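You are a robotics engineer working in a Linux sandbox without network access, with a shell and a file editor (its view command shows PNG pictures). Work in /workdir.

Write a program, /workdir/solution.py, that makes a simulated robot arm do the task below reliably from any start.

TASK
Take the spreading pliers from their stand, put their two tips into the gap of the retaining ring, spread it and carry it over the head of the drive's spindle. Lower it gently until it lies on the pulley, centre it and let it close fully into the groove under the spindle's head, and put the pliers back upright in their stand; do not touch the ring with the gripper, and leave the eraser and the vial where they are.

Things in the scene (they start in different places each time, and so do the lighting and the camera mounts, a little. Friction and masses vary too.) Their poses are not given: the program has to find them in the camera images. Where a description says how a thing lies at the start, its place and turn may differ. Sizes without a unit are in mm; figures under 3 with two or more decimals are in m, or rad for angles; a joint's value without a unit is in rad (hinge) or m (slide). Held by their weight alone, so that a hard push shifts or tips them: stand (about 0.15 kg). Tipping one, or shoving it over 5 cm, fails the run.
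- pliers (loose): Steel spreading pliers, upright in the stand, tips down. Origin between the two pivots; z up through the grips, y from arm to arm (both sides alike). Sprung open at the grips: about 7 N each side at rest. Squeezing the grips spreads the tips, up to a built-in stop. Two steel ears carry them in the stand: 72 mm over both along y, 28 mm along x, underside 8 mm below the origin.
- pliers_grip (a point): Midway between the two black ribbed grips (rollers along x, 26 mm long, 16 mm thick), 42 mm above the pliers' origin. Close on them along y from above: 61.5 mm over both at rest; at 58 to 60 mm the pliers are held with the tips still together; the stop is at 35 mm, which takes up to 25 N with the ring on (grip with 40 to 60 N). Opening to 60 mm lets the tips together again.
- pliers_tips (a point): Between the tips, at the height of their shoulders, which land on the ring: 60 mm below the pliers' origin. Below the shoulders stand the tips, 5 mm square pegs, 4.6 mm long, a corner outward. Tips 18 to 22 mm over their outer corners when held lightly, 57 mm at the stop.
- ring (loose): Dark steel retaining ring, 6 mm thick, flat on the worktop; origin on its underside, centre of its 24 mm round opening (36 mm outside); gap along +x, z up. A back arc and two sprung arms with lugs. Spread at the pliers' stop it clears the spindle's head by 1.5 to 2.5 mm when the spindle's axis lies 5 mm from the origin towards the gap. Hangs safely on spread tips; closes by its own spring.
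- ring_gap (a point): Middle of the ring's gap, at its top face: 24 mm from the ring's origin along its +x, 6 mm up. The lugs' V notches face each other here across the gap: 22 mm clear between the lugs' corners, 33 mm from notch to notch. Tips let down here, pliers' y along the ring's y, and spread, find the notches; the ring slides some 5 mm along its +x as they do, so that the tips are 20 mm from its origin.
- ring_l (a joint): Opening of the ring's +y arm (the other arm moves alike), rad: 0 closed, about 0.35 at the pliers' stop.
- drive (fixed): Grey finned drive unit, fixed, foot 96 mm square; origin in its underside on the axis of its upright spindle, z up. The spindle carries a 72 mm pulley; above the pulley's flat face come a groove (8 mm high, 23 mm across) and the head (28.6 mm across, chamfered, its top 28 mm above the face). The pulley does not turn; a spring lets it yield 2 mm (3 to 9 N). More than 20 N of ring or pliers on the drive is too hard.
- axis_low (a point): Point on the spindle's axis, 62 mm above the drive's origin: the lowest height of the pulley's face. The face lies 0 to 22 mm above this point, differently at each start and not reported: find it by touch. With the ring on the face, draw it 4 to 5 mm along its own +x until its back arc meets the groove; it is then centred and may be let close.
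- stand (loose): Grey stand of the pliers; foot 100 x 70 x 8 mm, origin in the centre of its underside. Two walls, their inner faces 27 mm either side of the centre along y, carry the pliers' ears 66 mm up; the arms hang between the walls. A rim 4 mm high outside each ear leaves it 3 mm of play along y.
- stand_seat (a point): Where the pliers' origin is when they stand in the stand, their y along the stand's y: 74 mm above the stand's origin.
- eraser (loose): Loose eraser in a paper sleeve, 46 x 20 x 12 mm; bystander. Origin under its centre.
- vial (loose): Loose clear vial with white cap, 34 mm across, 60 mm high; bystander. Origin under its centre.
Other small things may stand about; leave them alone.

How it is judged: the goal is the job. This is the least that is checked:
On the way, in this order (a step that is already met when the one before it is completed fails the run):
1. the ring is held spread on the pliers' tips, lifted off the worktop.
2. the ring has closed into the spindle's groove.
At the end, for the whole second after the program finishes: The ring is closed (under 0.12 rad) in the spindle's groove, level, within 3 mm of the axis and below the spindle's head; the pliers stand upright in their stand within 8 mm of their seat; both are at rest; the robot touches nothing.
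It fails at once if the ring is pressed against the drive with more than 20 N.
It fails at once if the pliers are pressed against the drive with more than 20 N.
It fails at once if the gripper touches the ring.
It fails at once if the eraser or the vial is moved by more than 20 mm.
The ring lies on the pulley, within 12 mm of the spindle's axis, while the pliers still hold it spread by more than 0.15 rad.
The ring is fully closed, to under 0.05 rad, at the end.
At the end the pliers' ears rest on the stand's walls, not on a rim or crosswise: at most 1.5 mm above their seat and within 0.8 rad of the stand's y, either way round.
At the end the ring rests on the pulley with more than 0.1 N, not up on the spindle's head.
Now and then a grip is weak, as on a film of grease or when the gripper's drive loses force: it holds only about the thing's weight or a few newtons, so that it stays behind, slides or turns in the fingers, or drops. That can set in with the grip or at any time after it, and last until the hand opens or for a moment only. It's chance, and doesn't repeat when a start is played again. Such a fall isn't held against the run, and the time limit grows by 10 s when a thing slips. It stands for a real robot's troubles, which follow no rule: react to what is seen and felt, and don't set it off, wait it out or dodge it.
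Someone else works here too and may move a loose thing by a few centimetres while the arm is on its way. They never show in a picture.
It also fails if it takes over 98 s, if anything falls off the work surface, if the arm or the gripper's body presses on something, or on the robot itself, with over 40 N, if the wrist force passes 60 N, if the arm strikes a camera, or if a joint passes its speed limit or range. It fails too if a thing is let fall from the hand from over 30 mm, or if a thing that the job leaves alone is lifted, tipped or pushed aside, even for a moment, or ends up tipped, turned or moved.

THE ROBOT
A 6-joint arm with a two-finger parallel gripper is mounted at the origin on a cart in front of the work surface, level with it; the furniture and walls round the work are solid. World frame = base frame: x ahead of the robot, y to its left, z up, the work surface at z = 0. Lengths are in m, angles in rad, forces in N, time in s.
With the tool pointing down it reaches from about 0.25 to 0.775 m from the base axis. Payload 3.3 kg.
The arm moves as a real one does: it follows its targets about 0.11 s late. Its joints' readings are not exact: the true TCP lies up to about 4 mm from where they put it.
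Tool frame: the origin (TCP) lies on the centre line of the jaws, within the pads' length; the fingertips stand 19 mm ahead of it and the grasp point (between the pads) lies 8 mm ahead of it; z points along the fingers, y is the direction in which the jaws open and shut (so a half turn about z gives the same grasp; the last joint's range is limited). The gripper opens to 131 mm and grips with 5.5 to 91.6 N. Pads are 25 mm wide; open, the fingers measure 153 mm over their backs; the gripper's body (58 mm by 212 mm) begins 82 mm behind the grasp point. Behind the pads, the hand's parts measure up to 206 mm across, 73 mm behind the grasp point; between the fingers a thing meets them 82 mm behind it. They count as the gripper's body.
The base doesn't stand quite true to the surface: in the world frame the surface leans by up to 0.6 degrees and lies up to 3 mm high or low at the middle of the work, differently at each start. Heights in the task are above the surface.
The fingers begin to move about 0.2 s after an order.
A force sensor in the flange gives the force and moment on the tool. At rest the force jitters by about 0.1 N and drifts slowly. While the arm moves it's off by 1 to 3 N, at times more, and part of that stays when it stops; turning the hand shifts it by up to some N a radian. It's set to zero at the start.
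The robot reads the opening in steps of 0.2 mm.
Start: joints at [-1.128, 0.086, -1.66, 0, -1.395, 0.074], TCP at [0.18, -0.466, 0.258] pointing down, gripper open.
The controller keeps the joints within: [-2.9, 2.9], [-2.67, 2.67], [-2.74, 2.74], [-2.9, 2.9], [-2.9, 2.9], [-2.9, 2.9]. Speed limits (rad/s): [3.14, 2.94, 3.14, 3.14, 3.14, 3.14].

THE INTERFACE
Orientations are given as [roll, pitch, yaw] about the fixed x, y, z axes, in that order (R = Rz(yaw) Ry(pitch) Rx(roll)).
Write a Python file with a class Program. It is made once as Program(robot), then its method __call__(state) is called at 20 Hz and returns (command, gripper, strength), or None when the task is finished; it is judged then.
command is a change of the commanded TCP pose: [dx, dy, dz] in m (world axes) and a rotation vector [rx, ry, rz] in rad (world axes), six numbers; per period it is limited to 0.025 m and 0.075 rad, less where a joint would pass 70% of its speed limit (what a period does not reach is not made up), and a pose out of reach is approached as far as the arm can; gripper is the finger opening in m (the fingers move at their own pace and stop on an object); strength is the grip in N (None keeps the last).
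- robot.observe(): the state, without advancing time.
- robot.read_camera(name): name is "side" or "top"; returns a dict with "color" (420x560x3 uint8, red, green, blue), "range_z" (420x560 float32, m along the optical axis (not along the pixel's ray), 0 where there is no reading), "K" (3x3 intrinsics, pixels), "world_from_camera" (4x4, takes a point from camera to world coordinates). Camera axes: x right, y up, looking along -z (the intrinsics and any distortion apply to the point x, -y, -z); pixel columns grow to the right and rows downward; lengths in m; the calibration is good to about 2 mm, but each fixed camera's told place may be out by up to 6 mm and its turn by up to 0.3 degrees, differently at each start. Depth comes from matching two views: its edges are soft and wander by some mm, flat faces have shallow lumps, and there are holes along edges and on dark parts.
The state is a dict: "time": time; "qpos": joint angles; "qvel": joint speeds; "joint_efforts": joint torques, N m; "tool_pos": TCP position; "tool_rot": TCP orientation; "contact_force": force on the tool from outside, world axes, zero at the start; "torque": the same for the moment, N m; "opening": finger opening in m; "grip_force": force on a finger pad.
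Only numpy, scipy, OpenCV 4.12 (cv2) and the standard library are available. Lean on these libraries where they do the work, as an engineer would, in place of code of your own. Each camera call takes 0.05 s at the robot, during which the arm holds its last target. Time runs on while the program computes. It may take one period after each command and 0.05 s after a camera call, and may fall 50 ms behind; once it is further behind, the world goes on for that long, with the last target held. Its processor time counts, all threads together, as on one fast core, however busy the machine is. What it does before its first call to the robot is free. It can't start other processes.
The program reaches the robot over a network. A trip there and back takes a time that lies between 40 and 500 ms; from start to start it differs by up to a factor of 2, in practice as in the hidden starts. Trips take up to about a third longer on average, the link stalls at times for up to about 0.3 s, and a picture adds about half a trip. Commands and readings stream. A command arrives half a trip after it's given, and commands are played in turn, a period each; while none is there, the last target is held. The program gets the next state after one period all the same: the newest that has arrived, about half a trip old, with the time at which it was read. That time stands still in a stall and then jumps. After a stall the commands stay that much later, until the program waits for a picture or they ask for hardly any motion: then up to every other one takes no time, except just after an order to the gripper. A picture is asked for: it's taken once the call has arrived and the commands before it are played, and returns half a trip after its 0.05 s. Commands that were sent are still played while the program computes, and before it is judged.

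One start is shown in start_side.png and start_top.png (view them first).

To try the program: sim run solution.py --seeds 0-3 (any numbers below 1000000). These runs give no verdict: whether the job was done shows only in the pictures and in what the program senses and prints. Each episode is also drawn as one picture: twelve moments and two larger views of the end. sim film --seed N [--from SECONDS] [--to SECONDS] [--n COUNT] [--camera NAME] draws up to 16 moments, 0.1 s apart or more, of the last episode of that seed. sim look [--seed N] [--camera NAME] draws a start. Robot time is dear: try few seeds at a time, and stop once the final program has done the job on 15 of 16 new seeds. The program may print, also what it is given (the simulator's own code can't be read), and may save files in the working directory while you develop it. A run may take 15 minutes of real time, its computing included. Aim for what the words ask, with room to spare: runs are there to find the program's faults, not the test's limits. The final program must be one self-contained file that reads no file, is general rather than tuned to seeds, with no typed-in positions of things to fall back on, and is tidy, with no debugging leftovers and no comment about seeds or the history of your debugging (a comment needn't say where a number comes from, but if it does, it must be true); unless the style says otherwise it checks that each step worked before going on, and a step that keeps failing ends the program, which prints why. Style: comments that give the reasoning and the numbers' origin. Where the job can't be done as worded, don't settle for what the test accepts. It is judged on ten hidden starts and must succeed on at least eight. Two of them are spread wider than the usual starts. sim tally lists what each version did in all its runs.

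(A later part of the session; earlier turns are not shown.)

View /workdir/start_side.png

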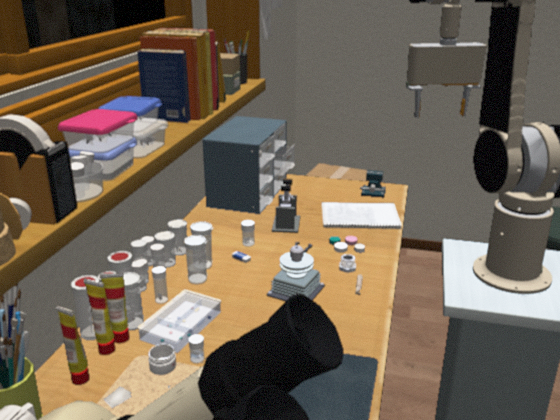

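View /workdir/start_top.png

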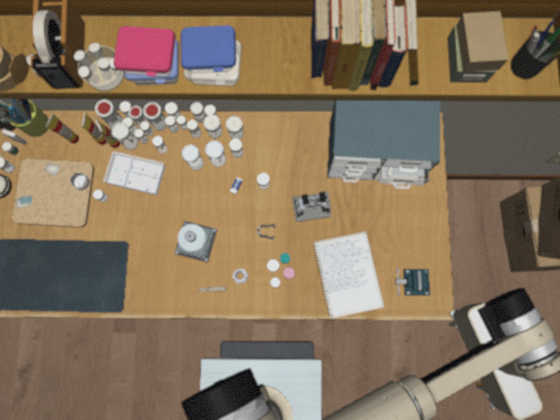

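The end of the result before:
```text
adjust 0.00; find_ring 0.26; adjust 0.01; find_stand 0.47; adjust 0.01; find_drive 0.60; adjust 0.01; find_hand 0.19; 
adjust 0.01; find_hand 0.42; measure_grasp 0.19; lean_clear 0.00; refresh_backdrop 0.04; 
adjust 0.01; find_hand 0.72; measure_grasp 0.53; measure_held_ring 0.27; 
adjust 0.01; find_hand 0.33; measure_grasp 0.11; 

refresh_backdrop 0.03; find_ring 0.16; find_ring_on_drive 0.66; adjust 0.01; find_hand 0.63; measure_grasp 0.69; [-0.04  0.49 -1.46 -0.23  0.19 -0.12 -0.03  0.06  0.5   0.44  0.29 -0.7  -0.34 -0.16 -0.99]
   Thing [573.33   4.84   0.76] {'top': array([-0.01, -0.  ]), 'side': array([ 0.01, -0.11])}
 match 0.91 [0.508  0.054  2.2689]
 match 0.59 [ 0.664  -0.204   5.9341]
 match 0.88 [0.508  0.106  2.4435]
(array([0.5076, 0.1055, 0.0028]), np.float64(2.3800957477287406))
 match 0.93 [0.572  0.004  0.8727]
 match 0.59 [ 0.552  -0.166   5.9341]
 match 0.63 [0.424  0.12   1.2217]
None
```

```bash
cd /workdir; cat p1.py p2.py | grep -v DBG > solution.py; wc -l solution.py; awk 'length>120{print FILENAME": "FNR" "length}' solution.py; python3 -m pyflakes solution.py; sed -n '380,1400p' solution.py | head -c 29000
```

```bash
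cd /workdir; sleep 1; sed -n '/-- looking/,$p' solution.py
```

```text
1408 solution.py
solution.py:1404:9: local variable 'contact' is assigned to but never used
        cv2.fillConvexPoly(heights, cv2.convexHull(cells), float(part.corners[:, 2].max()))
    heights = cv2.resize(heights, None, fx=0.2, fy=0.2, interpolation=cv2.INTER_AREA)
    return cv2.GaussianBlur(heights, (0, 0), 1.1)


# ---------------------------------------------------------------- scene

class Trouble(Exception):
    """A step did not work; the message says why."""


class Mark:
    """A point and the pixels at which one or both cameras saw it."""

    def __init__(self, position, pixels):
        self.position = self.first = np.array(position)
        self.pixels = pixels


class Thing(Mark):
    """Something standing on the bench, marked at a known height above its origin."""

    def __init__(self, position, pixels, height, yaw, model, views):
        super().__init__(position, pixels)
        self.height, self.yaw, self.model, self.views = height, yaw, model, views

    @property
    def pose(self):
        return pose(self.position - self.height * UP, self.yaw)

    def still_there(self, views, *ignored):
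        """Whether it looks as when it was found; None if too little shows past the ignored (model, pose)s."""
        verdicts = []
        for name in CAMERAS:
            then, now = (Patch(v[name], self.model, self.pose, margin=2) for v in (self.views, views))
            now.used &= then.used
            for model, T in ignored:
                now.hide(model, T)
            if now.visible > 0.25:
                old, new = then.color[now.used], now.color[now.used]
                # A fifth of the contrast is far above the noise: about a pixel's shift.
                verdicts.append(((new - old) ** 2).mean() < 0.2 * old.var(0).mean())
        return all(verdicts) if verdicts else None


class Scene:
    """The cameras, the bench and the marks seen so far, kept in agreement with each other."""

    def __init__(self, views):
        self.cameras = {name: view.camera for name, view in views.items()}
        self.first_colors = {name: view.color for name, view in views.items()}
        self.backdrop = {name: view.color.copy() for name, view in views.items()}  # kept up to date
        self.overview = views["top"]  # taken with the arm still out of the way
        self.marks = []
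        self.calibration = np.zeros(15)
        # Each camera's idea of the bench is kept as four points fixed to that camera.
        spots = np.array([(x, y, 1) for x in (0.4, 0.65) for y in (-0.25, 0.25)])
        planes = {name: self.fit_bench(view) for name, view in views.items()}
        self.bench_points = {name: apply(np.linalg.inv(self.cameras[name].T), np.c_[spots[:, :2], spots @ plane])
                             for name, plane in planes.items()}
        self.planes = planes

    @staticmethod
    def fit_bench(view):
        points, colors = view.cloud()
        points = points[(abs(points[:, 2]) < 0.025) & is_wood(colors)][::5]
        A = np.c_[points[:, :2], np.ones(len(points))]
        keep = np.ones(len(points), bool)
        for _ in range(4):
            plane = np.linalg.lstsq(A[keep], points[keep, 2], rcond=None)[0]
            keep = abs(A @ plane - points[:, 2]) < 6 * MM
        return plane

    def on_bench(self, x, y, yaw=0.0, camera="top"):
        return pose((x, y, self.planes[camera] @ (x, y, 1)), yaw)

    def adjust(self):
        """Bundle adjustment of both cameras, the bench and all marks.

        The spreads of the first two, and of the hand's reading, are a little over half
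        the task's bounds. The bench's depth is trusted to 2 mm and a fit to a fraction of a
        pixel; the side camera's less, as it sees things against clutter. With the Cauchy
        loss a side fit that has gone astray is outvoted.
        """
        spread = np.r_[np.tile([4 * MM] * 3 + [0.003] * 3, 2), 0.006, 0.006, 2 * MM]
        pixel_spread = {"top": 0.12, "side": 0.3}

        def errors(x):
            value = x[:15] * spread
            plane = value[12:] - (0, 0, 0.5 * value[12])  # its height is bounded at mid reach
            self.planes = dict.fromkeys(CAMERAS, plane)
            out = [x[:15]]
            for name, change in zip(CAMERAS, value[:12].reshape(2, 6)):
                camera = self.cameras[name]
                camera.T = camera.told @ pose(change[:3]) @ turned(change[3:])
                points = apply(camera.T, self.bench_points[name])
                out.append((points[:, 2] - points[:, :2] @ plane[:2] - plane[2]) / (2 * MM))
            for mark, shift in zip(self.marks, x[15:].reshape(-1, 3)):
                p = mark.position = mark.first + shift * MM
                out += [(self.cameras[name].project(p) - pixel) / pixel_spread[name]
                        for name, pixel in mark.pixels.items()]
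                if isinstance(mark, Thing):
                    out.append([(p[2] - plane @ (p[0], p[1], 1) - mark.height) / (0.5 * MM)])
                else:
                    out.append(shift / 2.5)
            return np.concatenate(out)

        start = np.concatenate([self.calibration] + [(m.position - m.first) / MM for m in self.marks])
        x = least_squares(errors, start, x_scale=20.0, max_nfev=3).x  # the problem is nearly linear
        if abs(errors(x)).max() > 2.5:
            x = least_squares(errors, x, x_scale=20.0, loss="cauchy", f_scale=1.5, max_nfev=20).x
        errors(x)
        self.calibration = x[:15]

    def obstacles_near(self, thing):
        """Points on what stands round a thing, high enough to be in the hand's or pliers' way.

        Depth rounds top edges off over some 8 mm (measured on the parts cabinet), so each
        point near a top is raised to it.
        """
        points, _ = self.overview.cloud(beyond=0.1)
        points = points[(points[:, 2] > 0.04) & (np.hypot(*(points - thing.position)[:, :2].T) < 0.2)]
        cells = tuple(((points - thing.position + 0.2)[:, :2] / (4 * MM)).astype(int).T)
        grid = np.zeros((101, 101), np.float32)
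        np.maximum.at(grid, cells, points[:, 2])
        tops = cv2.dilate(cv2.medianBlur(grid, 3), np.ones((5, 5), np.uint8))[cells]
        points[:, 2] = np.where(points[:, 2] > 0.75 * tops, np.maximum(tops, points[:, 2]), points[:, 2])
        return points

    def height_map(self, view, cell):
        points, _ = view.cloud()
        heights = points[:, 2] - np.c_[points[:, :2], np.ones(len(points))] @ self.planes["top"]
        grid = np.zeros(np.rint((SEARCH_HIGH - SEARCH_LOW) / cell).astype(int) + 1, np.float32)
        np.maximum.at(grid, tuple(np.rint((points[:, :2] - SEARCH_LOW) / cell).astype(int).T), heights)
        return grid

    def color_map(self, view, cell, height):
        """The picture as seen from straight above, true for things at the given height."""
        x, y = np.mgrid[SEARCH_LOW[0]:SEARCH_HIGH[0]:cell, SEARCH_LOW[1]:SEARCH_HIGH[1]:cell]
        a, b, c = self.planes["top"]
        pixels = view.camera.project(np.dstack([x, y, a * x + b * y + c + height]))
        return cv2.remap(view.color, pixels.astype(np.float32), None, cv2.INTER_LINEAR)

    def search_by_shape(self, view, model, symmetry, near=None):
        """Score and (x, y, yaw) of the best match in the depth; within 0.15 m of `near`, if given."""
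        cell = 4 * MM  # wider than a pixel, so that the map has no gaps
        heights = self.height_map(view, cell)
        if near is not None:
            x, y = np.indices(heights.shape) * cell + (SEARCH_LOW - near.position[:2])[:, None, None]
            heights[np.hypot(x, y) > 0.15] = 0
        return best_match(heights, cell, plan_view(model, cell, 0.064),
                          np.arange(0, symmetry, np.pi / 16), cv2.TM_SQDIFF)

    def refine(self, views, name, model, guess, backdrops=None):
        """(x, y, yaw) of a thing on the bench as one camera sees it, or None if it's hidden."""
        place, backdrop = np.array(guess), backdrops and backdrops[name]
        enough = 0.5 if name == "top" else 0.7  # the side camera can be done without

        def trial(x):
            return model, self.on_bench(*(place + x), name)

        patch = Patch(views[name], *trial(0), backdrop, 7)
        if patch.visible < enough:
            return None
        if name == "side":  # the guess is the top camera's, and the two may differ by 20 mm
            place += best_of([patch], trial, np.linspace(-0.02, 0.02, 11), np.linspace(-0.02, 0.02, 5), [0])
        for margin in (5, 3):
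            patch = Patch(views[name], *trial(0), backdrop, margin)
            if patch.visible < enough:
                return None
            place += fit([patch], trial, (MM, MM, 0.025))
        return place

    def add_thing(self, views, model, height, guess, backdrops=None):
        """Mark a thing at the height of its most telling edges, in each camera that sees it."""
        top = self.refine(views, "top", model, guess, backdrops)
        if top is None:
            raise Trouble("the top camera's view is blocked")
        position = apply(self.on_bench(*top), height * UP)
        pixels = {"top": self.cameras["top"].project(position)}
        side = self.refine(views, "side", model, top, backdrops)
        # Beyond what the cameras' errors can explain, the side fit has caught something else.
        if side is not None and np.hypot(*(side - top)[:2]) < 0.03 and abs(side[2] - top[2]) < 0.1:
            pixels["side"] = self.cameras["side"].project(apply(self.on_bench(*side, "side"), height * UP))
        self.marks.append(Thing(position, pixels, height, top[2], model, views))
        self.adjust()
        return self.marks[-1]

    def find_ring(self, views):
        """The ring, or None if it isn't on the bench. It is too thin to show in the depth."""
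        cell = 2 * MM
        template = plan_view(ring_model(), cell, 0.036) / RING_THICKNESS
        red, first_red = (self.color_map(view, cell, RING_THICKNESS / 2)[..., 0]  # steel and wood differ most in red
                          for view in (views["top"], self.overview))
        # Right beside another thing, the ring stands out only as a change from the first picture.
        for darkness, backdrops in ((255 - red, None), (np.maximum(first_red - red, 0), self.first_colors)):
            score, guess = best_match(darkness, cell, template, np.arange(36) * np.pi / 18, cv2.TM_CCOEFF_NORMED)
            if score > 0.73:  # measured: a ring in the open scores over 0.9, the clutter under 0.7
                # If the depth there is well above the bench, it lies on top of something.
                if Patch(views["top"], ring_model(), self.on_bench(*guess)).visible >= 0.6:
                    return self.add_thing(views, ring_model(), RING_THICKNESS / 2, guess, backdrops)
        return None

    def find_stand(self, views, model, last_seen):
        score, guess = self.search_by_shape(views["top"], model, np.pi, last_seen)
        if score < 0.45:  # measured: 0.76 or more with the pliers in it, 0.63 or more without
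            raise Trouble("the stand is not to be seen")
        return self.add_thing(views, model, SEAT_HEIGHT, guess)

    def find_drive(self, views):
        """The mark lies on the spindle's axis, in the pulley's face."""
        score, guess = self.search_by_shape(views["top"], drive_model(np.mean(FACE_RANGE)), np.pi / 2)
        if score < 0.8:  # measured: the drive scores 0.9 or more, the clutter up to 0.77
            raise Trouble("the drive is not to be seen")
        points, _ = views["top"].cloud()
        radius = np.hypot(*(points[:, :2] - guess[:2]).T)
        face = np.median(points[(radius > 19 * MM) & (radius < 29 * MM), 2]) - self.on_bench(*guess)[2, 3]
        face = np.clip(face, *FACE_RANGE)
        # Depth gives the face's height to 2 or 3 mm; the side camera does better if it sees it.
        place = self.refine(views, "side", drive_model(face), guess)
        if place is not None:
            patch = Patch(views["side"], drive_model(face), self.on_bench(*place))
            face += fit([patch], lambda x: (drive_model(face + x[3]), self.on_bench(*(place + x[:3]))),
                        (MM, 2 * MM, 0.025, MM))[3]
        return self.add_thing(views, drive_model(face), face, guess)

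    @staticmethod
    def pliers_in_stand(stand):
        """Whether the top camera sees both grips standing high, and the pliers in their seat."""
        view = stand.views["top"]
        points = apply(np.linalg.inv(stand.pose), view.cloud()[0])
        high = points[points[:, 2] > SEAT_HEIGHT + GRIP_HEIGHT / 2]
        if any((np.hypot(high[:, 0], high[:, 1] - s * 22.75 * MM) < 0.015).sum() < 5 for s in SIDES):
            return False
        offset = fit([Patch(view, stand.model, stand.pose)],
                     lambda x: (stand_model() + pliers_model(T=pose((*x, SEAT_HEIGHT))), stand.pose), (MM, MM))
        return np.hypot(*offset) < 6 * MM  # 8 mm are allowed

    def find_ring_on_drive(self, views, drive, yaw, heights):
        """Pose and spread of a ring let go round the spindle at about this yaw, or None."""
        centred = pose(drive.position, yaw)

        def trial(x):
            return ring_model(x[4]), centred @ pose(x[:3], x[3])

        reach = [prism(0, 0, circle(34), 0, max(heights) / MM + 6)]
        patches = [Patch(views[name], reach, centred, drive.views[name].color, 2) for name in CAMERAS]
        for patch in patches:
            patch.hide(head_model(drive.height), drive.pose, 0)
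        patches = [patch for patch in patches if patch.visible > 0.4]
        if not patches:
            return None
        start = best_of(patches, trial, np.arange(-12, 1, 3) * MM, [0], heights, (-0.15, 0, 0.15), (0, 0.2))
        free = np.array([1, 1, len(heights) > 1, 1, 1])
        x = start + free * fit(patches, lambda x: trial(start + free * x), (MM, MM, MM, 0.03, 0.02), 10.0)
        bare = trial(x + (0, 0, -1, 0, 0))  # the ring drawn out of sight
        if cost(patches, *trial(x)) > 0.8 * cost(patches, *bare):
            return None
        return trial(x)[1], x[4]

    def patches(self, views, model, T, margin):
        return [Patch(views[name], model, T, self.backdrop[name], margin) for name in CAMERAS]

    def find_hand(self, views, model, reading, expected_error):
        """How far the hand really is from where the joints put it."""
        hand = pose(expected_error) @ reading
        middle = apply(reading, 0.14 * UP)  # of the body, whose edges carry the fit
        first_time = all(isinstance(mark, Thing) for mark in self.marks)
        grid = (-7 * MM, 0, 7 * MM) if first_time else (0,)
        pixels = {}
        for name, patch in zip(CAMERAS, self.patches(views, model, hand, 6)):
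            if patch.visible > 0.2:
                across = patch.camera.T[:3, :2]

                def trial(x):
                    return model, pose(across @ x) @ hand

                start = best_of([patch], trial, grid, grid)
                shift = start + fit([patch], lambda x: trial(start + x), (MM, MM))
                pixels[name] = patch.camera.project(middle + expected_error + across @ shift)
        # The arm's error repeats at one place, so a second look there replaces the first.
        self.marks = [m for m in self.marks if isinstance(m, Thing) or np.linalg.norm(m.first - middle) > 0.06]
        self.marks.append(Mark(middle, pixels))
        self.adjust()
        return self.marks[-1].position - middle

    def refresh_backdrop(self, views, hand_model, hand):
        """Take over the new pictures wherever they show the bench and not the robot."""
        for name, view in views.items():
            v, u = np.indices(view.depth.shape).reshape(2, -1)
            height = view.camera.unproject(np.c_[u, v], view.depth.ravel())[:, 2].reshape(view.depth.shape)
            robot = ((height > 0.15) & (view.depth > 0)).astype(np.uint8)  # nothing loose is that tall
            pixels = view.camera.project(apply(hand, corners_of(hand_model))).astype(np.int32)
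            cv2.fillConvexPoly(robot, cv2.convexHull(pixels), 1)
            free = ~grow(robot, 8)
            self.backdrop[name][free] = view.color[free]

    def forget(self, model, T):
        """Mark the backdrop as unknown where it shows a thing that has been picked up."""
        for name, camera in self.cameras.items():
            mask = np.zeros(self.backdrop[name].shape[:2], np.uint8)
            for part in model:
                pixels = np.rint(camera.project(apply(T, part.corners))).astype(np.int32)
                cv2.fillConvexPoly(mask, cv2.convexHull(pixels), 1)
            self.backdrop[name][grow(mask, 1)] = np.nan


# ---------------------------------------------------------------- arm

TRAVEL_HEIGHT = 0.245      # of the TCP: a carried ring then passes 25 mm over the tallest spindle
CONTACT_STIFFNESS = 7000   # N/m; measured with the tips on the bench

Contact = namedtuple("Contact", "position force")  # the TCP's reading where the force began


def unwound_yaw(T):
    """The hand's yaw, counted so that going straight to it keeps the last joint in range."""
    bearing = np.arctan2(T[1, 3], T[0, 3])
    return bearing + wrap(yaw_of(T) - bearing)


def euler_of(T):
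    roll, pitch, yaw = Rotation.from_matrix(T[:3, :3]).as_euler("xyz")
    return np.array([roll, pitch, unwound_yaw(T) + wrap(yaw - yaw_of(T))])


class Arm:
    """Motions, written as generators that yield one command per period."""

    def __init__(self, state):
        self.state = state
        self.target = self.reading
        self.opening = state["opening"]
        self.forces = deque([state["contact_force"]], maxlen=4)

    def update(self, state):
        self.state = state
        self.forces.append(state["contact_force"])

    @property
    def reading(self):
        """The hand's pose according to the joints."""
        tool = Rotation.from_euler("xyz", self.state["tool_rot"]).as_matrix()
        return pose(self.state["tool_pos"], rotation=tool * (1, -1, -1))

    @property
    def lag(self):
        return self.target[:3, 3] - self.state["tool_pos"]

    def force(self, periods):
        return np.mean(list(self.forces)[-periods:], 0)

    def step_to(self, T):
        turn = Rotation.from_matrix(T[:3, :3] @ self.target[:3, :3].T).as_rotvec()
        command = np.r_[T[:3, 3] - self.target[:3, 3], turn]
        self.target = T
        return command

    def step_to_height(self, z):
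        return self.step_to(pose((z - self.target[2, 3]) * UP) @ self.target)

    def wait(self, seconds, until=lambda: False):
        end = self.state["time"] + seconds
        while self.state["time"] < end and not until():
            yield np.zeros(6)

    def settle(self):
        """Wait until the readings, which come late, show that the arm has arrived."""
        yield from self.wait(1.0, lambda: np.linalg.norm(self.lag) < 1.5 * MM
                             and abs(self.state["qvel"]).max() < 0.01)

    def move(self, T, speed=0.3, ramp=0.35):
        """Straight line with ramps, under the controller's 1.5 rad/s (hand) and 2.2 rad/s (last joint)."""
        start = np.r_[self.target[:3, 3], euler_of(self.target)]
        change = np.r_[T[:3, 3], euler_of(T)] - start
        wrist = change[5] - np.arctan2(T[1, 3], T[0, 3]) + np.arctan2(start[1], start[0])
        seconds = max(np.linalg.norm(change[:3]) / speed, np.linalg.norm(change[3:]) / 1.3, abs(wrist) / 1.7)
        if seconds < 1e-4:
            return
        pace = np.convolve(np.ones(int(seconds / PERIOD) + 1), np.ones(round(ramp / PERIOD)))
        for share in np.cumsum(pace) / pace.sum():
            now = start + share * change
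            yield self.step_to(pose(now[:3], rotation=Rotation.from_euler("xyz", now[3:]).as_matrix()))

    def shift(self, offset, speed=0.1):
        yield from self.move(pose(offset) @ self.target, speed, ramp=0.2)

    def rise(self):
        yield from self.move(pose((TRAVEL_HEIGHT - self.target[2, 3]) * UP) @ self.target)

    def travel(self, T):
        """Go to T, by way of the travelling height unless it is all but straight above or below."""
        if np.hypot(*(T - self.target)[:2, 3]) > 0.01:
            yield from self.rise()
            yield from self.move(pose((TRAVEL_HEIGHT - T[2, 3]) * UP) @ T)
        yield from self.move(T)

    def tare(self):
        """The force at rest. The sensor's zero wanders, so only changes from this count."""
        yield from self.settle()
        yield from self.wait(0.2)
        return self.force(4)

    def touch(self, direction, distance, speed, zero, limit, comply=False):
        """Creep along until something resists with `limit`; returns the Contact, or None.

        The target is never more than 1 mm and 0.35 s of travel ahead of the reading, so a
        stalled link cannot drive the arm far in. With `comply` the hand gives way to
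        sideways forces above the sensor's wander, slowly because they are felt late.
        """
        start = self.target[:3, 3]
        end = self.state["time"] + 2 * distance / speed + 1
        while self.state["time"] < end and (self.state["tool_pos"] - start) @ direction < distance:
            force = self.force(2) - zero
            along = direction * (force @ direction)
            if -force @ direction > limit:
                return Contact(self.state["tool_pos"] + along / CONTACT_STIFFNESS, force)
            step = direction * speed * PERIOD * (self.lag @ direction < MM + 0.35 * speed)
            if comply and np.linalg.norm(force - along) > 1.2:
                step = step + 0.03 * MM * (force - along)
            yield self.step_to(pose(step) @ self.target)
        return None

    def float_at(self, height, zero):
        """After touching down, lift clear and hold the given height without pressing.

        While it is in contact the arm's joints stick until the target is 2 to 4 mm the
        other way, so the target is raised until the force goes and only then set right.
        Coming back down, the arm was measured to stop about 0.5 mm high.
        """
        for extra in np.arange(0.5, 7, 0.3) * MM:
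            yield self.step_to_height(height + extra)
            if (self.force(2) - zero)[2] < 1.0:
                break
        yield self.step_to_height(height)
        yield from self.wait(0.4)  # until the overshoot shows in the readings
        yield from self.wait(1.5, lambda: abs(self.lag[2]) < 0.7 * MM)


# ---------------------------------------------------------------- the job

WRIST_RANGE = 2.65         # hand's yaw from the arm's bearing; the last joint ends at 2.9
OPEN_WIDTH = 84 * MM       # 11 mm of room beside each grip
HOLD_WIDTH = 59 * MM       # pliers held, tips together
SQUEEZE_WIDTH = 28 * MM    # well past the stop, so that the full grip bears on it
RING_FREE_WIDTH = 51 * MM  # measured: from here on the ring no longer pushes back
GRIP_STRENGTH = 50.0
DEEP_GRASP = 4 * MM        # grips behind the TCP: the middle of the pads' measured length
SHALLOW_GRASP = -8 * MM    # grips at the grasp point, which keeps the gripper's body higher
GRIP_RADIUS = 8 * MM
BODY_COLUMNS = [(29, 106, 74), (22, 84, 65)]  # body; finger carriages at OPEN_WIDTH, measured
PLIERS_COLUMNS = [(14, 40, -8)]               # ears and fingers, in the pliers' frame
MARGIN = 5 * MM            # kept from obstacles, as edges in the depth wander by some mm
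REPEATS = 3                # of one trouble, before giving up


class Slip(Trouble):
    """The hand does not hold the pliers as it should."""


class Lost(Trouble):
    """The pliers are no longer in the hand."""


def bearing_of(thing):
    return np.arctan2(thing.position[1], thing.position[0])


def pliers_in_hand(grasp, opening=HOLD_WIDTH):
    """Pose of the pliers in the hand, given how the grips sit at HOLD_WIDTH.

    The jaws themselves fix y and yaw. Squeezing turns the round grips, which therefore
    roll down the pads, and makes the same difference in their heights a steeper roll.
    """
    x, z, roll, pitch = grasp
    opening = np.clip(opening, STOP_WIDTH - 2.6 * MM, HOLD_WIDTH)  # the stop was measured to give so much
    z -= GRIP_RADIUS * (HOLD_WIDTH - opening) / 2 / GRIP_HEIGHT
    roll *= HOLD_WIDTH / opening
    return pose((x, 0, z)) @ turned((0, pitch, 0)) @ turned((roll, 0, 0)) @ pose(-GRIP_HEIGHT * UP)


def first_clear(options, room, what):
    """The first option that leaves MARGIN of room; failing that, the one that leaves most."""
    rooms = []
    for option in options:
        rooms.append(room(option))
        if rooms[-1] > MARGIN:
            break
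    if max(rooms, default=-1) < -2 * MM:  # obstacles come out a little too large
        raise Trouble(f"there is no room for the hand at the {what}")
    return options[np.argmax(rooms)]


class Program:
    def __init__(self, robot):
        self.robot = robot
        self.arm = Arm(robot.observe())
        self.cameras = {}
        self.scene = self.drive = None
        self.stand = self.ring = None  # as last seen; the ring only while it lies on the bench
        self.stand_seen = False        # and no reason to doubt since what was seen
        self.hand_error = np.zeros(3)  # true position of the hand less its reading
        self.grasp = None              # x, z, roll and pitch of the grips in the hand, if held
        self.grasp_bad = False
        self.ring_turn = 0.0           # ring's yaw less the hand's: none or half a turn
        self.ring_held = self.ring_fitted = False
        self.job = self.run()

    def __call__(self, state):
        self.arm.update(state)
        command = next(self.job, None)
        return None if command is None else (command, self.arm.opening, GRIP_STRENGTH)

    def say(self, text):
        print(f"{self.arm.state['time']:5.1f} s: {text}")

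    # ------------------------------------------------------------ order of work

    def run(self):
        reasons = []
        while True:
            try:
                yield from self.watch_grip(self.work())
                self.say("done")
                return
            except Trouble as trouble:
                reasons.append(str(trouble))
                self.say(trouble)
                yield from self.back_out(trouble)
            if reasons.count(reasons[-1]) == REPEATS or len(reasons) == 3 * REPEATS:
                self.say(f"giving up: {reasons[-1]}")
                return

    def work(self):
        """Whatever is still to be done."""
        if self.drive is None:
            yield from self.survey()
        if self.grasp_bad and not self.ring_fitted:
            yield from self.seat_pliers()  # the stand is the one place to take a fresh grip
            yield from self.grip_pliers()
        if not self.ring_fitted:
            if self.grasp is None:
                yield from self.take_pliers()
            if not self.ring_held:
                yield from self.pick_ring()
            yield from self.fit_ring()
        if self.grasp is not None:
            yield from self.seat_pliers()
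        yield from self.check_pliers()

    def watch_grip(self, steps):
        """Pass the commands on, but break off when the fingers tell of a slip for 0.2 s."""
        empty = yielding = 0
        for command in steps:
            yield command
            state = self.arm.state
            empty = empty + 1 if self.grasp is not None and self.hand_empty() else 0
            yielding = yielding + 1 if self.ring_held and state["opening"] > STOP_WIDTH + 2 * MM else 0
            if empty >= 4:
                raise Lost("the pliers have slipped out of the hand")
            if yielding >= 4:
                raise Slip("the grip has given way to the ring's spring")

    def back_out(self, trouble):
        """Bring the hand to a safe place, and what is believed into line with what is felt."""
        arm = self.arm
        yield from arm.settle()
        if self.grasp is None or isinstance(trouble, Lost):
            self.ring_held = False
            yield from self.let_go()
        elif not (self.ring_held and arm.state["opening"] < STOP_WIDTH):
            self.ring_held = False
            self.grasp_bad |= isinstance(trouble, Slip)
            while arm.opening < HOLD_WIDTH:  # no faster than the pliers' spring follows
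                arm.opening = min(arm.opening + 1.5 * MM, HOLD_WIDTH)
                yield np.zeros(6)
            yield from arm.wait(1.0, lambda: arm.state["opening"] > HOLD_WIDTH - MM)
        yield from arm.rise()

    def hand_empty(self):
        """No force on the pads, and the fingers are closer together than the grips are wide."""
        return self.arm.state["grip_force"] < 0.5 and self.arm.state["opening"] < REST_WIDTH - MM

    def holding_firmly(self):
        """The pliers' 7 N spring is being overcome."""
        return self.arm.state["grip_force"] > 4 and self.arm.state["opening"] < REST_WIDTH - MM

    # ------------------------------------------------------------ where things are

    @property
    def hand(self):
        return pose(self.hand_error) @ self.arm.reading

    def ring_on_pliers(self, o
```

```text
    # ------------------------------------------------------------ looking

    def look(self, frames=1):
        yield from self.arm.settle()
        views = {}
        for name in CAMERAS:
            shots = [self.robot.read_camera(name) for _ in range(frames)]
            views[name] = View(self.cameras.setdefault(name, Camera(shots[0])), shots)
        self.arm.update(self.robot.observe())
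        if np.linalg.norm(self.arm.lag) > 4 * MM:  # motion that the controller clipped is not made up
            self.arm.target = self.arm.reading
        return views

    def survey(self):
        views = yield from self.look(frames=2)
        self.scene = Scene(views)
        self.ring = self.scene.find_ring(views)
        if self.ring is None:
            raise Trouble("the ring is not to be seen")
        self.find_stand(views)
        self.drive = self.scene.find_drive(views)

    def find_stand(self, views):
        pliers = pliers_model(T=pose(SEAT_HEIGHT * UP)) if self.grasp is None else []
        self.stand = self.scene.find_stand(views, stand_model() + pliers, self.stand)
        self.stand_seen = True

    def look_from_aside(self, thing):
        """Look with the arm drawn in and swung to a thing's left, the side where its links lie."""
        bearing = bearing_of(thing) + 0.35
        yaw = np.clip(unwound_yaw(self.arm.target), bearing - WRIST_RANGE, bearing + WRIST_RANGE)
        yield from self.arm.travel(pose((0.42 * np.cos(bearing), 0.42 * np.sin(bearing), TRAVEL_HEIGHT), yaw))
        views = yield from self.look()
        self.scene.refresh_backdrop(views, self.hand_model(), self.hand)
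        return views

    def sight(self):
        """Look, and measure the hand and how the pliers sit in it."""
        views = yield from self.look()
        self.hand_error = self.scene.find_hand(views, self.hand_model(), self.arm.reading, self.hand_error)
        if self.grasp is not None:
            self.measure_grasp(views)
        return views

    def load_patches(self, views, margin):
        patches = self.scene.patches(views, self.load_model(self.grasp, self.ring_held), self.hand, margin)
        for patch in patches:
            patch.hide(body_model(), self.hand)
        patches = [patch for patch in patches if patch.visible > 0.1]
        if not patches:
            raise Trouble("neither camera sees the pliers")
        return patches

    def measure_grasp(self, views):
        hand, before = self.hand, self.grasp

        def trial(x):
            return self.load_model(self.grasp + x, self.ring_held), hand

        def refine(stiffness, tolerance):
            """Fit the grasp; returns the share of the bare fingers' misfit that remains."""
            patches = self.load_patches(views, 5)
            self.grasp = self.grasp + fit(patches, trial, steps, stiffness, tolerance)
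            return cost(patches, *trial(0)) / cost(patches, self.load_model(None, False), hand)

        # A swing towards the camera hardly shows. So the grasp is held to what it was, unless
        # it has evidently changed.
        steps = np.array([MM, MM, 0.01, 0.01])
        unexplained = refine(60.0, 3e-3)
        if (abs(self.grasp - before) > 1.8 * steps).any():
            unexplained = refine(10.0, 3e-4)
        if unexplained > 0.7:  # good fits left under 0.5: seek wherever the pliers can have slid
            self.grasp = before * (1, 0, 1, 0)
            self.grasp += best_of(self.load_patches(views, 16), trial, [0], np.arange(-18, 19, 6) * MM,
                                  (-0.15, 0, 0.15), np.linspace(-0.4, 0.4, 11))
            refine(10.0, 3e-4)
        tips_moved = np.linalg.norm((pliers_in_hand(self.grasp) - pliers_in_hand(before)) @ (0, 0, -TIP_DEPTH, 1))
        # With the ring on, or on the way to the stand anyway, the new measurement has to do.
        if tips_moved > 7 * MM and not (self.ring_held or self.ring_fitted or self.grasp_bad):
            raise Slip(f"the pliers have slid {tips_moved / MM:.0f} mm in the fingers")

    def measure_held_ring(self, views):
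        """The ring's pose on the pliers. Its droop is fitted but left out: the pulley levels it."""
        hand, pliers = self.hand, pliers_in_hand(self.grasp, self.arm.state["opening"])
        bare = self.load_model(self.grasp, False)
        nominal = self.ring_on_pliers(HELD_OFFSET)
        tips = pose((HELD_OFFSET, 0, 0))

        def trial(x):
            droop = tips @ turned((0, x[2], 0)) @ np.linalg.inv(tips)
            return bare + ring_model(FULL_SPREAD + x[3], pliers @ nominal @ pose((*x[:2], 0)) @ droop), hand

        patches = self.load_patches(views, 3)
        for patch in patches:
            patch.used &= grow(patch.silhouette(ring_model(FULL_SPREAD, pliers @ nominal), hand), 3)
        x = fit(patches, trial, (MM, MM, 0.03, 0.02), stiffness=20.0)
        if cost(patches, *trial(x)) > 0.7 * cost(patches, bare, hand):
            self.ring_held = False
            raise Trouble("the ring is no longer on the tips")
        return nominal @ pose((*x[:2], 0))

    def hover_over_stand(self, target):
        """Go to target(), and make sure from there that the stand has not been moved meanwhile."""
        for attempt in range(3):
            if not self.stand_seen:
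                self.find_stand((yield from self.look_from_aside(self.stand)))
            yield from self.arm.travel(target())
            views = yield from self.sight()
            ignored = [(self.hand_model(), self.hand)]
            if self.grasp_bad:  # it may last have been seen with the pliers in it
                ignored.append((pliers_model(), self.seat()))
            there = self.stand.still_there(views, *ignored)
            if there or (there is None and attempt):
                return
            self.say("looking for the stand again")
            self.stand_seen = False
        raise Trouble("the stand is never where it was seen")

    def check_pliers(self):
        if not self.stand_seen:
            self.find_stand((yield from self.look_from_aside(self.stand)))
        if not self.scene.pliers_in_stand(self.stand):
            self.stand_seen = False
            raise Trouble("the pliers are not standing in their stand")

    # ------------------------------------------------------------ pliers

    def choose_grasp(self):
        """Deep and square if there is room; else shallower, and rolled away from what is in the way."""
        def room(grasp, pliers, obstacles):
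            return clearance(obstacles, pliers @ np.linalg.inv(pliers_in_hand(grasp)), BODY_COLUMNS)

        options = [(0, DEEP_GRASP, 0, 0)]
        options += [(0, SHALLOW_GRASP, s * roll, 0) for roll in np.arange(0, 0.19, 0.03) for s in SIDES]
        if self.ring is not None:
            at_ring = self.ring.pose @ np.linalg.inv(self.ring_on_pliers(GAP_OFFSET))
            if room(options[0], at_ring, self.scene.obstacles_near(self.ring)) < 4 * MARGIN:
                del options[0]
        obstacles = self.scene.obstacles_near(self.stand)
        return np.array(first_clear(options, lambda grasp: room(grasp, self.seat(), obstacles), "stand"))

    def lean_clear(self, pliers, pivot, obstacles, columns, most, what):
        """The pliers' pose, tilted about `pivot` as little as clears the obstacles; and the rotation vector."""
        def tilted(rotvec):
            return pliers @ pose(pivot) @ turned(rotvec) @ pose(-pivot)

        tilts = np.arange(-9, 10) * 0.03
        options = [(roll, pitch, 0) for roll, pitch in product(tilts, tilts) if np.hypot(roll, pitch) < most]
        options.sort(key=lambda tilt: np.hypot(1.9 * tilt[0], tilt[1]))  # pitch first: it keeps the tips level
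        tilt = first_clear(options, lambda rotvec: self.room(tilted(rotvec), obstacles, columns), what)
        return tilted(tilt), np.array(tilt)

    def room(self, pliers, obstacles, columns):
        """Clearance of the gripper's body, and of `columns` on the pliers, with the pliers so posed."""
        body = clearance(obstacles, pliers @ np.linalg.inv(pliers_in_hand(self.grasp)), BODY_COLUMNS)
        return min(body, clearance(obstacles, pliers, columns)) if columns else body

    def work_grips(self, width, rate, drift=np.zeros(3)):
        """Squeeze or release the pliers, which stay upright, drifting as the ring's arms swing."""
        arm = self.arm
        first = arm.state["opening"]
        pliers = arm.target @ pliers_in_hand(self.grasp, first)
        height = arm.target[2, 3]
        for opening in np.linspace(first, width, int(abs(width - first) / rate / PERIOD) + 2)[1:]:
            arm.opening = opening
            swung = np.ptp(np.interp((first, opening), (STOP_WIDTH, RING_FREE_WIDTH), (0, 1)))
            target = pose(drift * swung) @ pliers @ np.linalg.inv(pliers_in_hand(self.grasp, opening))
            target[2, 3] = height  # the tips' height hardly changes while they bear on the ring
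            yield arm.step_to(target)

    def take_pliers(self):
        self.arm.opening = OPEN_WIDTH
        yield from self.check_pliers()
        yield from self.hover_over_stand(lambda: pose(0.085 * UP) @ self.seat())  # fingertips 16 mm over the grips
        yield from self.grip_pliers()

    def grip_pliers(self):
        arm = self.arm
        grasp = self.choose_grasp()
        target = pose(-self.hand_error) @ self.seat() @ np.linalg.inv(pliers_in_hand(grasp))
        if arm.target[2, 3] > target[2, 3] + 0.03:  # line up before going down
            yield from arm.move(pose(0.035 * UP) @ target, 0.08, ramp=0.2)
        yield from arm.move(target, 0.08)
        arm.opening = HOLD_WIDTH
        self.stand_seen = False
        yield from arm.wait(1.5, self.holding_firmly)
        yield from arm.wait(0.15)
        if not self.holding_firmly():
            raise Trouble("the fingers got no firm hold of the pliers")
        self.grasp, self.stand_seen = grasp, True
        self.scene.forget([part for part in pliers_model() if part.level > 1], self.seat())  # what showed of them
        yield from arm.shift(0.07 * UP, 0.15)  # tips clear of the rims
        yield from arm.settle()
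        if not self.holding_firmly():
            raise Slip("the grip on the pliers has weakened")
        self.say("pliers taken")

    def seat_pliers(self):
        arm = self.arm
        yield from self.hover_over_stand(lambda: self.aim(pose(0.08 * UP) @ self.seat()))  # tips 19 mm over the rims
        # The grasp was chosen to fit here; only if the stand has been moved since is a tilt needed.
        seat, tilt, obstacles = self.seat(), 0.0, self.scene.obstacles_near(self.stand)
        if self.room(seat, obstacles, []) < MM:
            seat, lean = self.lean_clear(seat, -8 * MM * UP, obstacles, [], 0.2, "stand")
            tilt = np.linalg.norm(lean)
        seated = self.aim(pose(36 * MM * tilt * UP) @ seat)  # an ear's end then lands first
        yield from arm.move(pose(0.07 * UP) @ seated, 0.1, ramp=0.2)
        yield from arm.move(pose(7 * MM * UP) @ seated, 0.1)  # ears 3 mm over the rims
        zero = yield from arm.tare()
        # 1.2 N is less than the pliers weigh (1.7 N measured), so it is felt through a weak grip too.
        contact = yield from arm.touch(-UP, (13 + 36 * tilt) * MM, 5 * MM, zero, 1.2)
        if contact is None and not self.grasp_bad:
            raise Slip("the pliers were not felt to land in the stand")
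        if contact:
            if contact.position[2] - seated[2, 3] > 3 * MM:  # a rim would stop them 4 mm early
                raise Trouble("the pliers came down short of their seat")
            yield arm.step_to_height(contact.position[2])
        yield from self.let_go()
        self.say("pliers put back")

    def let_go(self):
        self.grasp, self.grasp_bad, self.stand_seen = None, False, False
        self.arm.opening = OPEN_WIDTH
        yield from self.arm.wait(1.5, lambda: self.arm.state["opening"] > OPEN_WIDTH - 5 * MM)

    # ------------------------------------------------------------ ring

    def pick_ring(self):
        for attempt in range(4):
            fresh = attempt > 0 or self.ring is None
            if fresh:
                views = yield from self.look_from_aside(self.ring or self.drive)
                self.ring = self.scene.find_ring(views)
            if self.ring is None:
                yield from self.pick_ring_on_drive(views)
                return
            ring = self.ring
            self.ring_turn = np.pi * (abs(wrap(ring.yaw - bearing_of(ring))) > WRIST_RANGE)
            on_pliers = self.ring_on_pliers(GAP_OFFSET)
            yield from self.arm.travel(self.aim(pose(0.04 * UP) @ ring.pose, on_pliers))
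            views = yield from self.sight()
            there = ring.still_there(views, (self.hand_model(), self.hand))
            if not (there or (there is None and fresh)):  # if it's hidden, a look just taken has to do
                self.say("looking for the ring again")
                continue
            obstacles = self.scene.obstacles_near(ring)
            pliers, lean = self.lean_clear(ring.pose @ np.linalg.inv(on_pliers), -TIP_DEPTH * UP,
                                           obstacles, PLIERS_COLUMNS, 0.28, "ring")
            if (abs(lean[:2]) > (0.04, 0.07)).any():  # a lesser lean costs under 1 mm of a peg's length
                yield from self.draw_ring_clear(pliers, np.linalg.norm(lean), obstacles)
                continue
            self.scene.refresh_backdrop(views, self.hand_model(), self.hand)
            self.scene.forget(ring.model, ring.pose)
            self.ring = None
            yield from self.spread_ring(pliers @ on_pliers)
            return
        raise Trouble("the ring is never where it can be picked up")

    def pick_ring_on_drive(self, views):
        """Take up again a ring that closed round the spindle too early or off centre."""
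        found = self.scene.find_ring_on_drive(views, self.drive, self.fitting_yaw(), np.arange(0, 25, 6) * MM)
        if found is None:
            raise Trouble("the ring is neither on the bench nor round the spindle")
        ring, spread = found
        ring = ring @ pose((-(GAP_OFFSET - HELD_OFFSET) * spread / FULL_SPREAD, 0, 0))  # open lugs lie further back
        yield from self.arm.travel(self.aim(pose(0.04 * UP) @ ring, self.ring_on_pliers(GAP_OFFSET)))
        yield from self.sight()
        # Together, the tips' shoulders would land on the head: open them nearly to the notches.
        width = np.interp(spread, (0, FULL_SPREAD), (RING_FREE_WIDTH, STOP_WIDTH))
        yield from self.work_grips(width + 2 * MM, 0.03)
        yield from self.arm.wait(0.5)
        # This ring cannot slide to the tips, so they go to where it will clear the head.
        tips = self.drive.position + (HELD_OFFSET - AXIS_OFFSET) * ring[:3, 0]
        yield from self.spread_ring(ring, (tips - apply(ring, (GAP_OFFSET, 0, 0))) * (1, 1, 0))

    def draw_ring_clear(self, leaning, tilt, obstacles):
        """Where the hand can't stand upright over the ring: lean in and slide the ring into the open."""
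        arm, ring = self.arm, self.ring
        on_pliers = self.ring_on_pliers(GAP_OFFSET)
        upright = ring.pose @ np.linalg.inv(on_pliers)

        def room(way):
            swing = np.clip(25 * way @ ring.pose[:2, 1], -1, 1)  # drawn sideways it was seen to turn 25 rad/m
            return min(self.room(pose((*way, 0)) @ upright @ pose(yaw=share * swing), obstacles, PLIERS_COLUMNS)
                       for share in (0, 0.5, 1)) - 2 * MARGIN  # the ring lags by the tips' play in the gap

        # The shortest way to bare wood with room above it. The ring fits in a 30 mm radius.
        points, colors = ring.views["top"].cloud()
        others = (points[~is_wood(colors) & (points[:, 2] < 0.07)] - apply(ring.pose, (7 * MM, 0, 0)))[:, :2]
        others = others[np.hypot(*others.T) > 36 * MM]
        ways = [way for length in np.arange(0.02, 0.095, 0.01) for way in circle(length, n=16)
                if all((np.hypot(*(others - share * way).T) < 36 * MM).sum() < 3 for share in (0.5, 1))]
        way = first_clear(ways, room, "ring")
        self.say(f"leaning {tilt:.2f} rad to draw the ring {np.hypot(*way) / MM:.0f} mm into the open")
        landing = self.aim(leaning @ on_pliers, on_pliers)
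        contact, zero = yield from self.land_tips(landing, tilt)
        # Opening sinks the tips by 1 mm and the arm sags by another; they must not rub the ring down.
        yield from arm.float_at(contact.position[2] + 2.5 * MM, zero)
        yield from self.work_grips(RING_FREE_WIDTH + 2 * MM, 0.03)  # too wide now to leave between the lugs
        rise = arm.target[2, 3] - landing[2, 3]
        yield from arm.move(self.aim(pose((*way, rise)) @ ring.pose, on_pliers), 0.04)
        yield from self.work_grips(HOLD_WIDTH, 0.03)
        yield from arm.wait(0.2)
        yield from arm.shift(0.012 * UP, 0.04)

    def land_tips(self, landing, tilt=0.0):
        """Let the tips down into the gap until they land. Returns the Contact and the sensor's zero."""
        arm = self.arm
        yield from arm.move(pose(0.035 * UP) @ landing, 0.08, ramp=0.2)
        yield from arm.move(pose((9 + 12 * tilt) * MM * UP) @ landing, 0.08)  # pegs 4 mm above the ring
        zero = yield from arm.tare()
        contact = yield from arm.touch(-UP, (14 + 12 * tilt) * MM, 5 * MM, zero, 1.5)
        if contact is None:
            raise Slip("the tips were not felt to land on the ring")
        # In trials good landings were felt 1 to 4 mm early; pegs on a lug add their 4.6 mm.
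        # Tilted, a shoulder's outer edge (12 mm out, measured) lands earlier still.
        if contact.position[2] - landing[2, 3] > (5 + 12 * tilt) * MM:
            raise Trouble("the tips did not go into the ring's gap")
        return contact, zero

    def spread_ring(self, ring, drift=np.zeros(3)):
        arm = self.arm
        contact, zero = yield from self.land_tips(self.aim(ring, self.ring_on_pliers(GAP_OFFSET)))
        # The tips sink 2 mm as they spread. Starting 1 mm up, they press the ring to their
        # shoulders with some 10 N; a ring not pressed there hangs askew.
        yield from arm.float_at(contact.position[2] + 0.6 * MM, zero)
        pushes = []
        for command in chain(self.work_grips(SQUEEZE_WIDTH, 0.02, drift),
                             arm.wait(1.2, lambda: arm.state["grip_force"] > 0.8 * GRIP_STRENGTH)):
            yield command
            if STOP_WIDTH < arm.state["opening"] < STOP_WIDTH + 6 * MM:
                pushes.append(arm.state["grip_force"])
        if arm.state["opening"] > STOP_WIDTH + MM:
            raise Slip("the grip is too weak to spread the ring")
        if pushes and np.median(pushes) < 12:  # measured: 9 N for the pliers alone, over 14 N with the ring
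            raise Trouble("the tips spread without the ring")
        self.ring_held = True
        yield from arm.shift(0.03 * UP)
        self.say("ring spread and lifted")

    def fit_ring(self):
        yaw = self.fitting_yaw()
        zero = yield from self.lower_ring(yaw)
        yield from self.close_ring(yaw, zero)
        views = yield from self.look_from_aside(self.drive)
        found = self.scene.find_ring_on_drive(views, self.drive, yaw, [0.0])
        if found is None:
            raise Trouble("the ring is not to be seen on the pulley")
        ring, spread = found
        off_axis = np.linalg.norm(ring[:3, 3] - self.drive.position)
        # 3 mm and 0.05 rad are allowed; the fit is good to about 0.5 mm and 0.01 rad.
        if off_axis > 2.5 * MM or spread > 0.04:
            raise Trouble(f"the ring sits {off_axis / MM:.1f} mm off the axis, {spread:.2f} rad open")
        self.ring_fitted = True
        self.say(f"ring fitted, {off_axis / MM:.1f} mm off the axis, {spread:.2f} rad open")
        self.find_stand(views)

    def lower_ring(self, yaw):
        """Over the head and on to the pulley. Returns the force sensor's zero."""
        arm = self.arm
        on_pliers = self.ring_on_pliers(HELD_OFFSET)

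        def over_face(height):
            return self.aim(pose(self.drive.position, yaw) @ pose((-AXIS_OFFSET, 0, height)), on_pliers)

        yield from arm.travel(over_face(HEAD_HEIGHT + 0.018))
        on_pliers = self.measure_held_ring((yield from self.sight()))
        face = over_face(0)[2, 3]
        yield from arm.move(over_face(HEAD_HEIGHT + 3 * MM), 0.06)
        zero = yield from arm.tare()
        for _ in range(4):
            # The face was seen to within 3 mm; from there on, half the speed keeps the landing soft.
            contact = yield from arm.touch(-UP, arm.target[2, 3] - face - 6 * MM, 8 * MM, zero, 2.5, comply=True)
            if contact is None:
                contact = yield from arm.touch(-UP, 11 * MM, 4 * MM, zero, 2.5, comply=True)
            if contact is None:
                raise Trouble("the ring was not felt to land on the pulley")
            if contact.position[2] - face < 7 * MM:
                # The groove is 2 mm higher than the ring. Pressing would add friction enough to
                # swing the pliers in the fingers rather than draw the ring along.
                yield from arm.float_at(contact.position[2] - 0.2 * MM, zero)
                return zero
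            # Caught on the head: its chamfer pushes the way that the ring has to go.
            push = contact.force * (1, 1, 0)
            yield from arm.shift(8 * MM * UP + 1.5 * MM * push / max(np.linalg.norm(push), 0.5))
            yield from arm.settle()
        raise Trouble("the ring does not pass the spindle's head")

    def close_ring(self, yaw, zero):
        arm = self.arm
        ahead = pose(yaw=yaw)[:3, 0]
        self.ring_held = False  # under the head it can't be lifted away: from here on it is let go
        # The back arc meets the groove after some 5 mm. The pliers and the arm's joints give,
        # so that it takes up to 2.5 mm more of the hand's travel to be felt.
        contact = yield from arm.touch(ahead, AXIS_OFFSET + 2.5 * MM, 4 * MM, zero, 2.5)
        # The notches swing forward as the ring closes; the tips follow, or they would push it back out.
        yield from self.work_grips(HOLD_WIDTH, 0.015, ahead * (GAP_OFFSET - HELD_OFFSET))
        yield from arm.wait(1.0, lambda: arm.state["opening"] > HOLD_WIDTH - MM)
        yield from arm.shift(0.012 * UP, 0.04)
```

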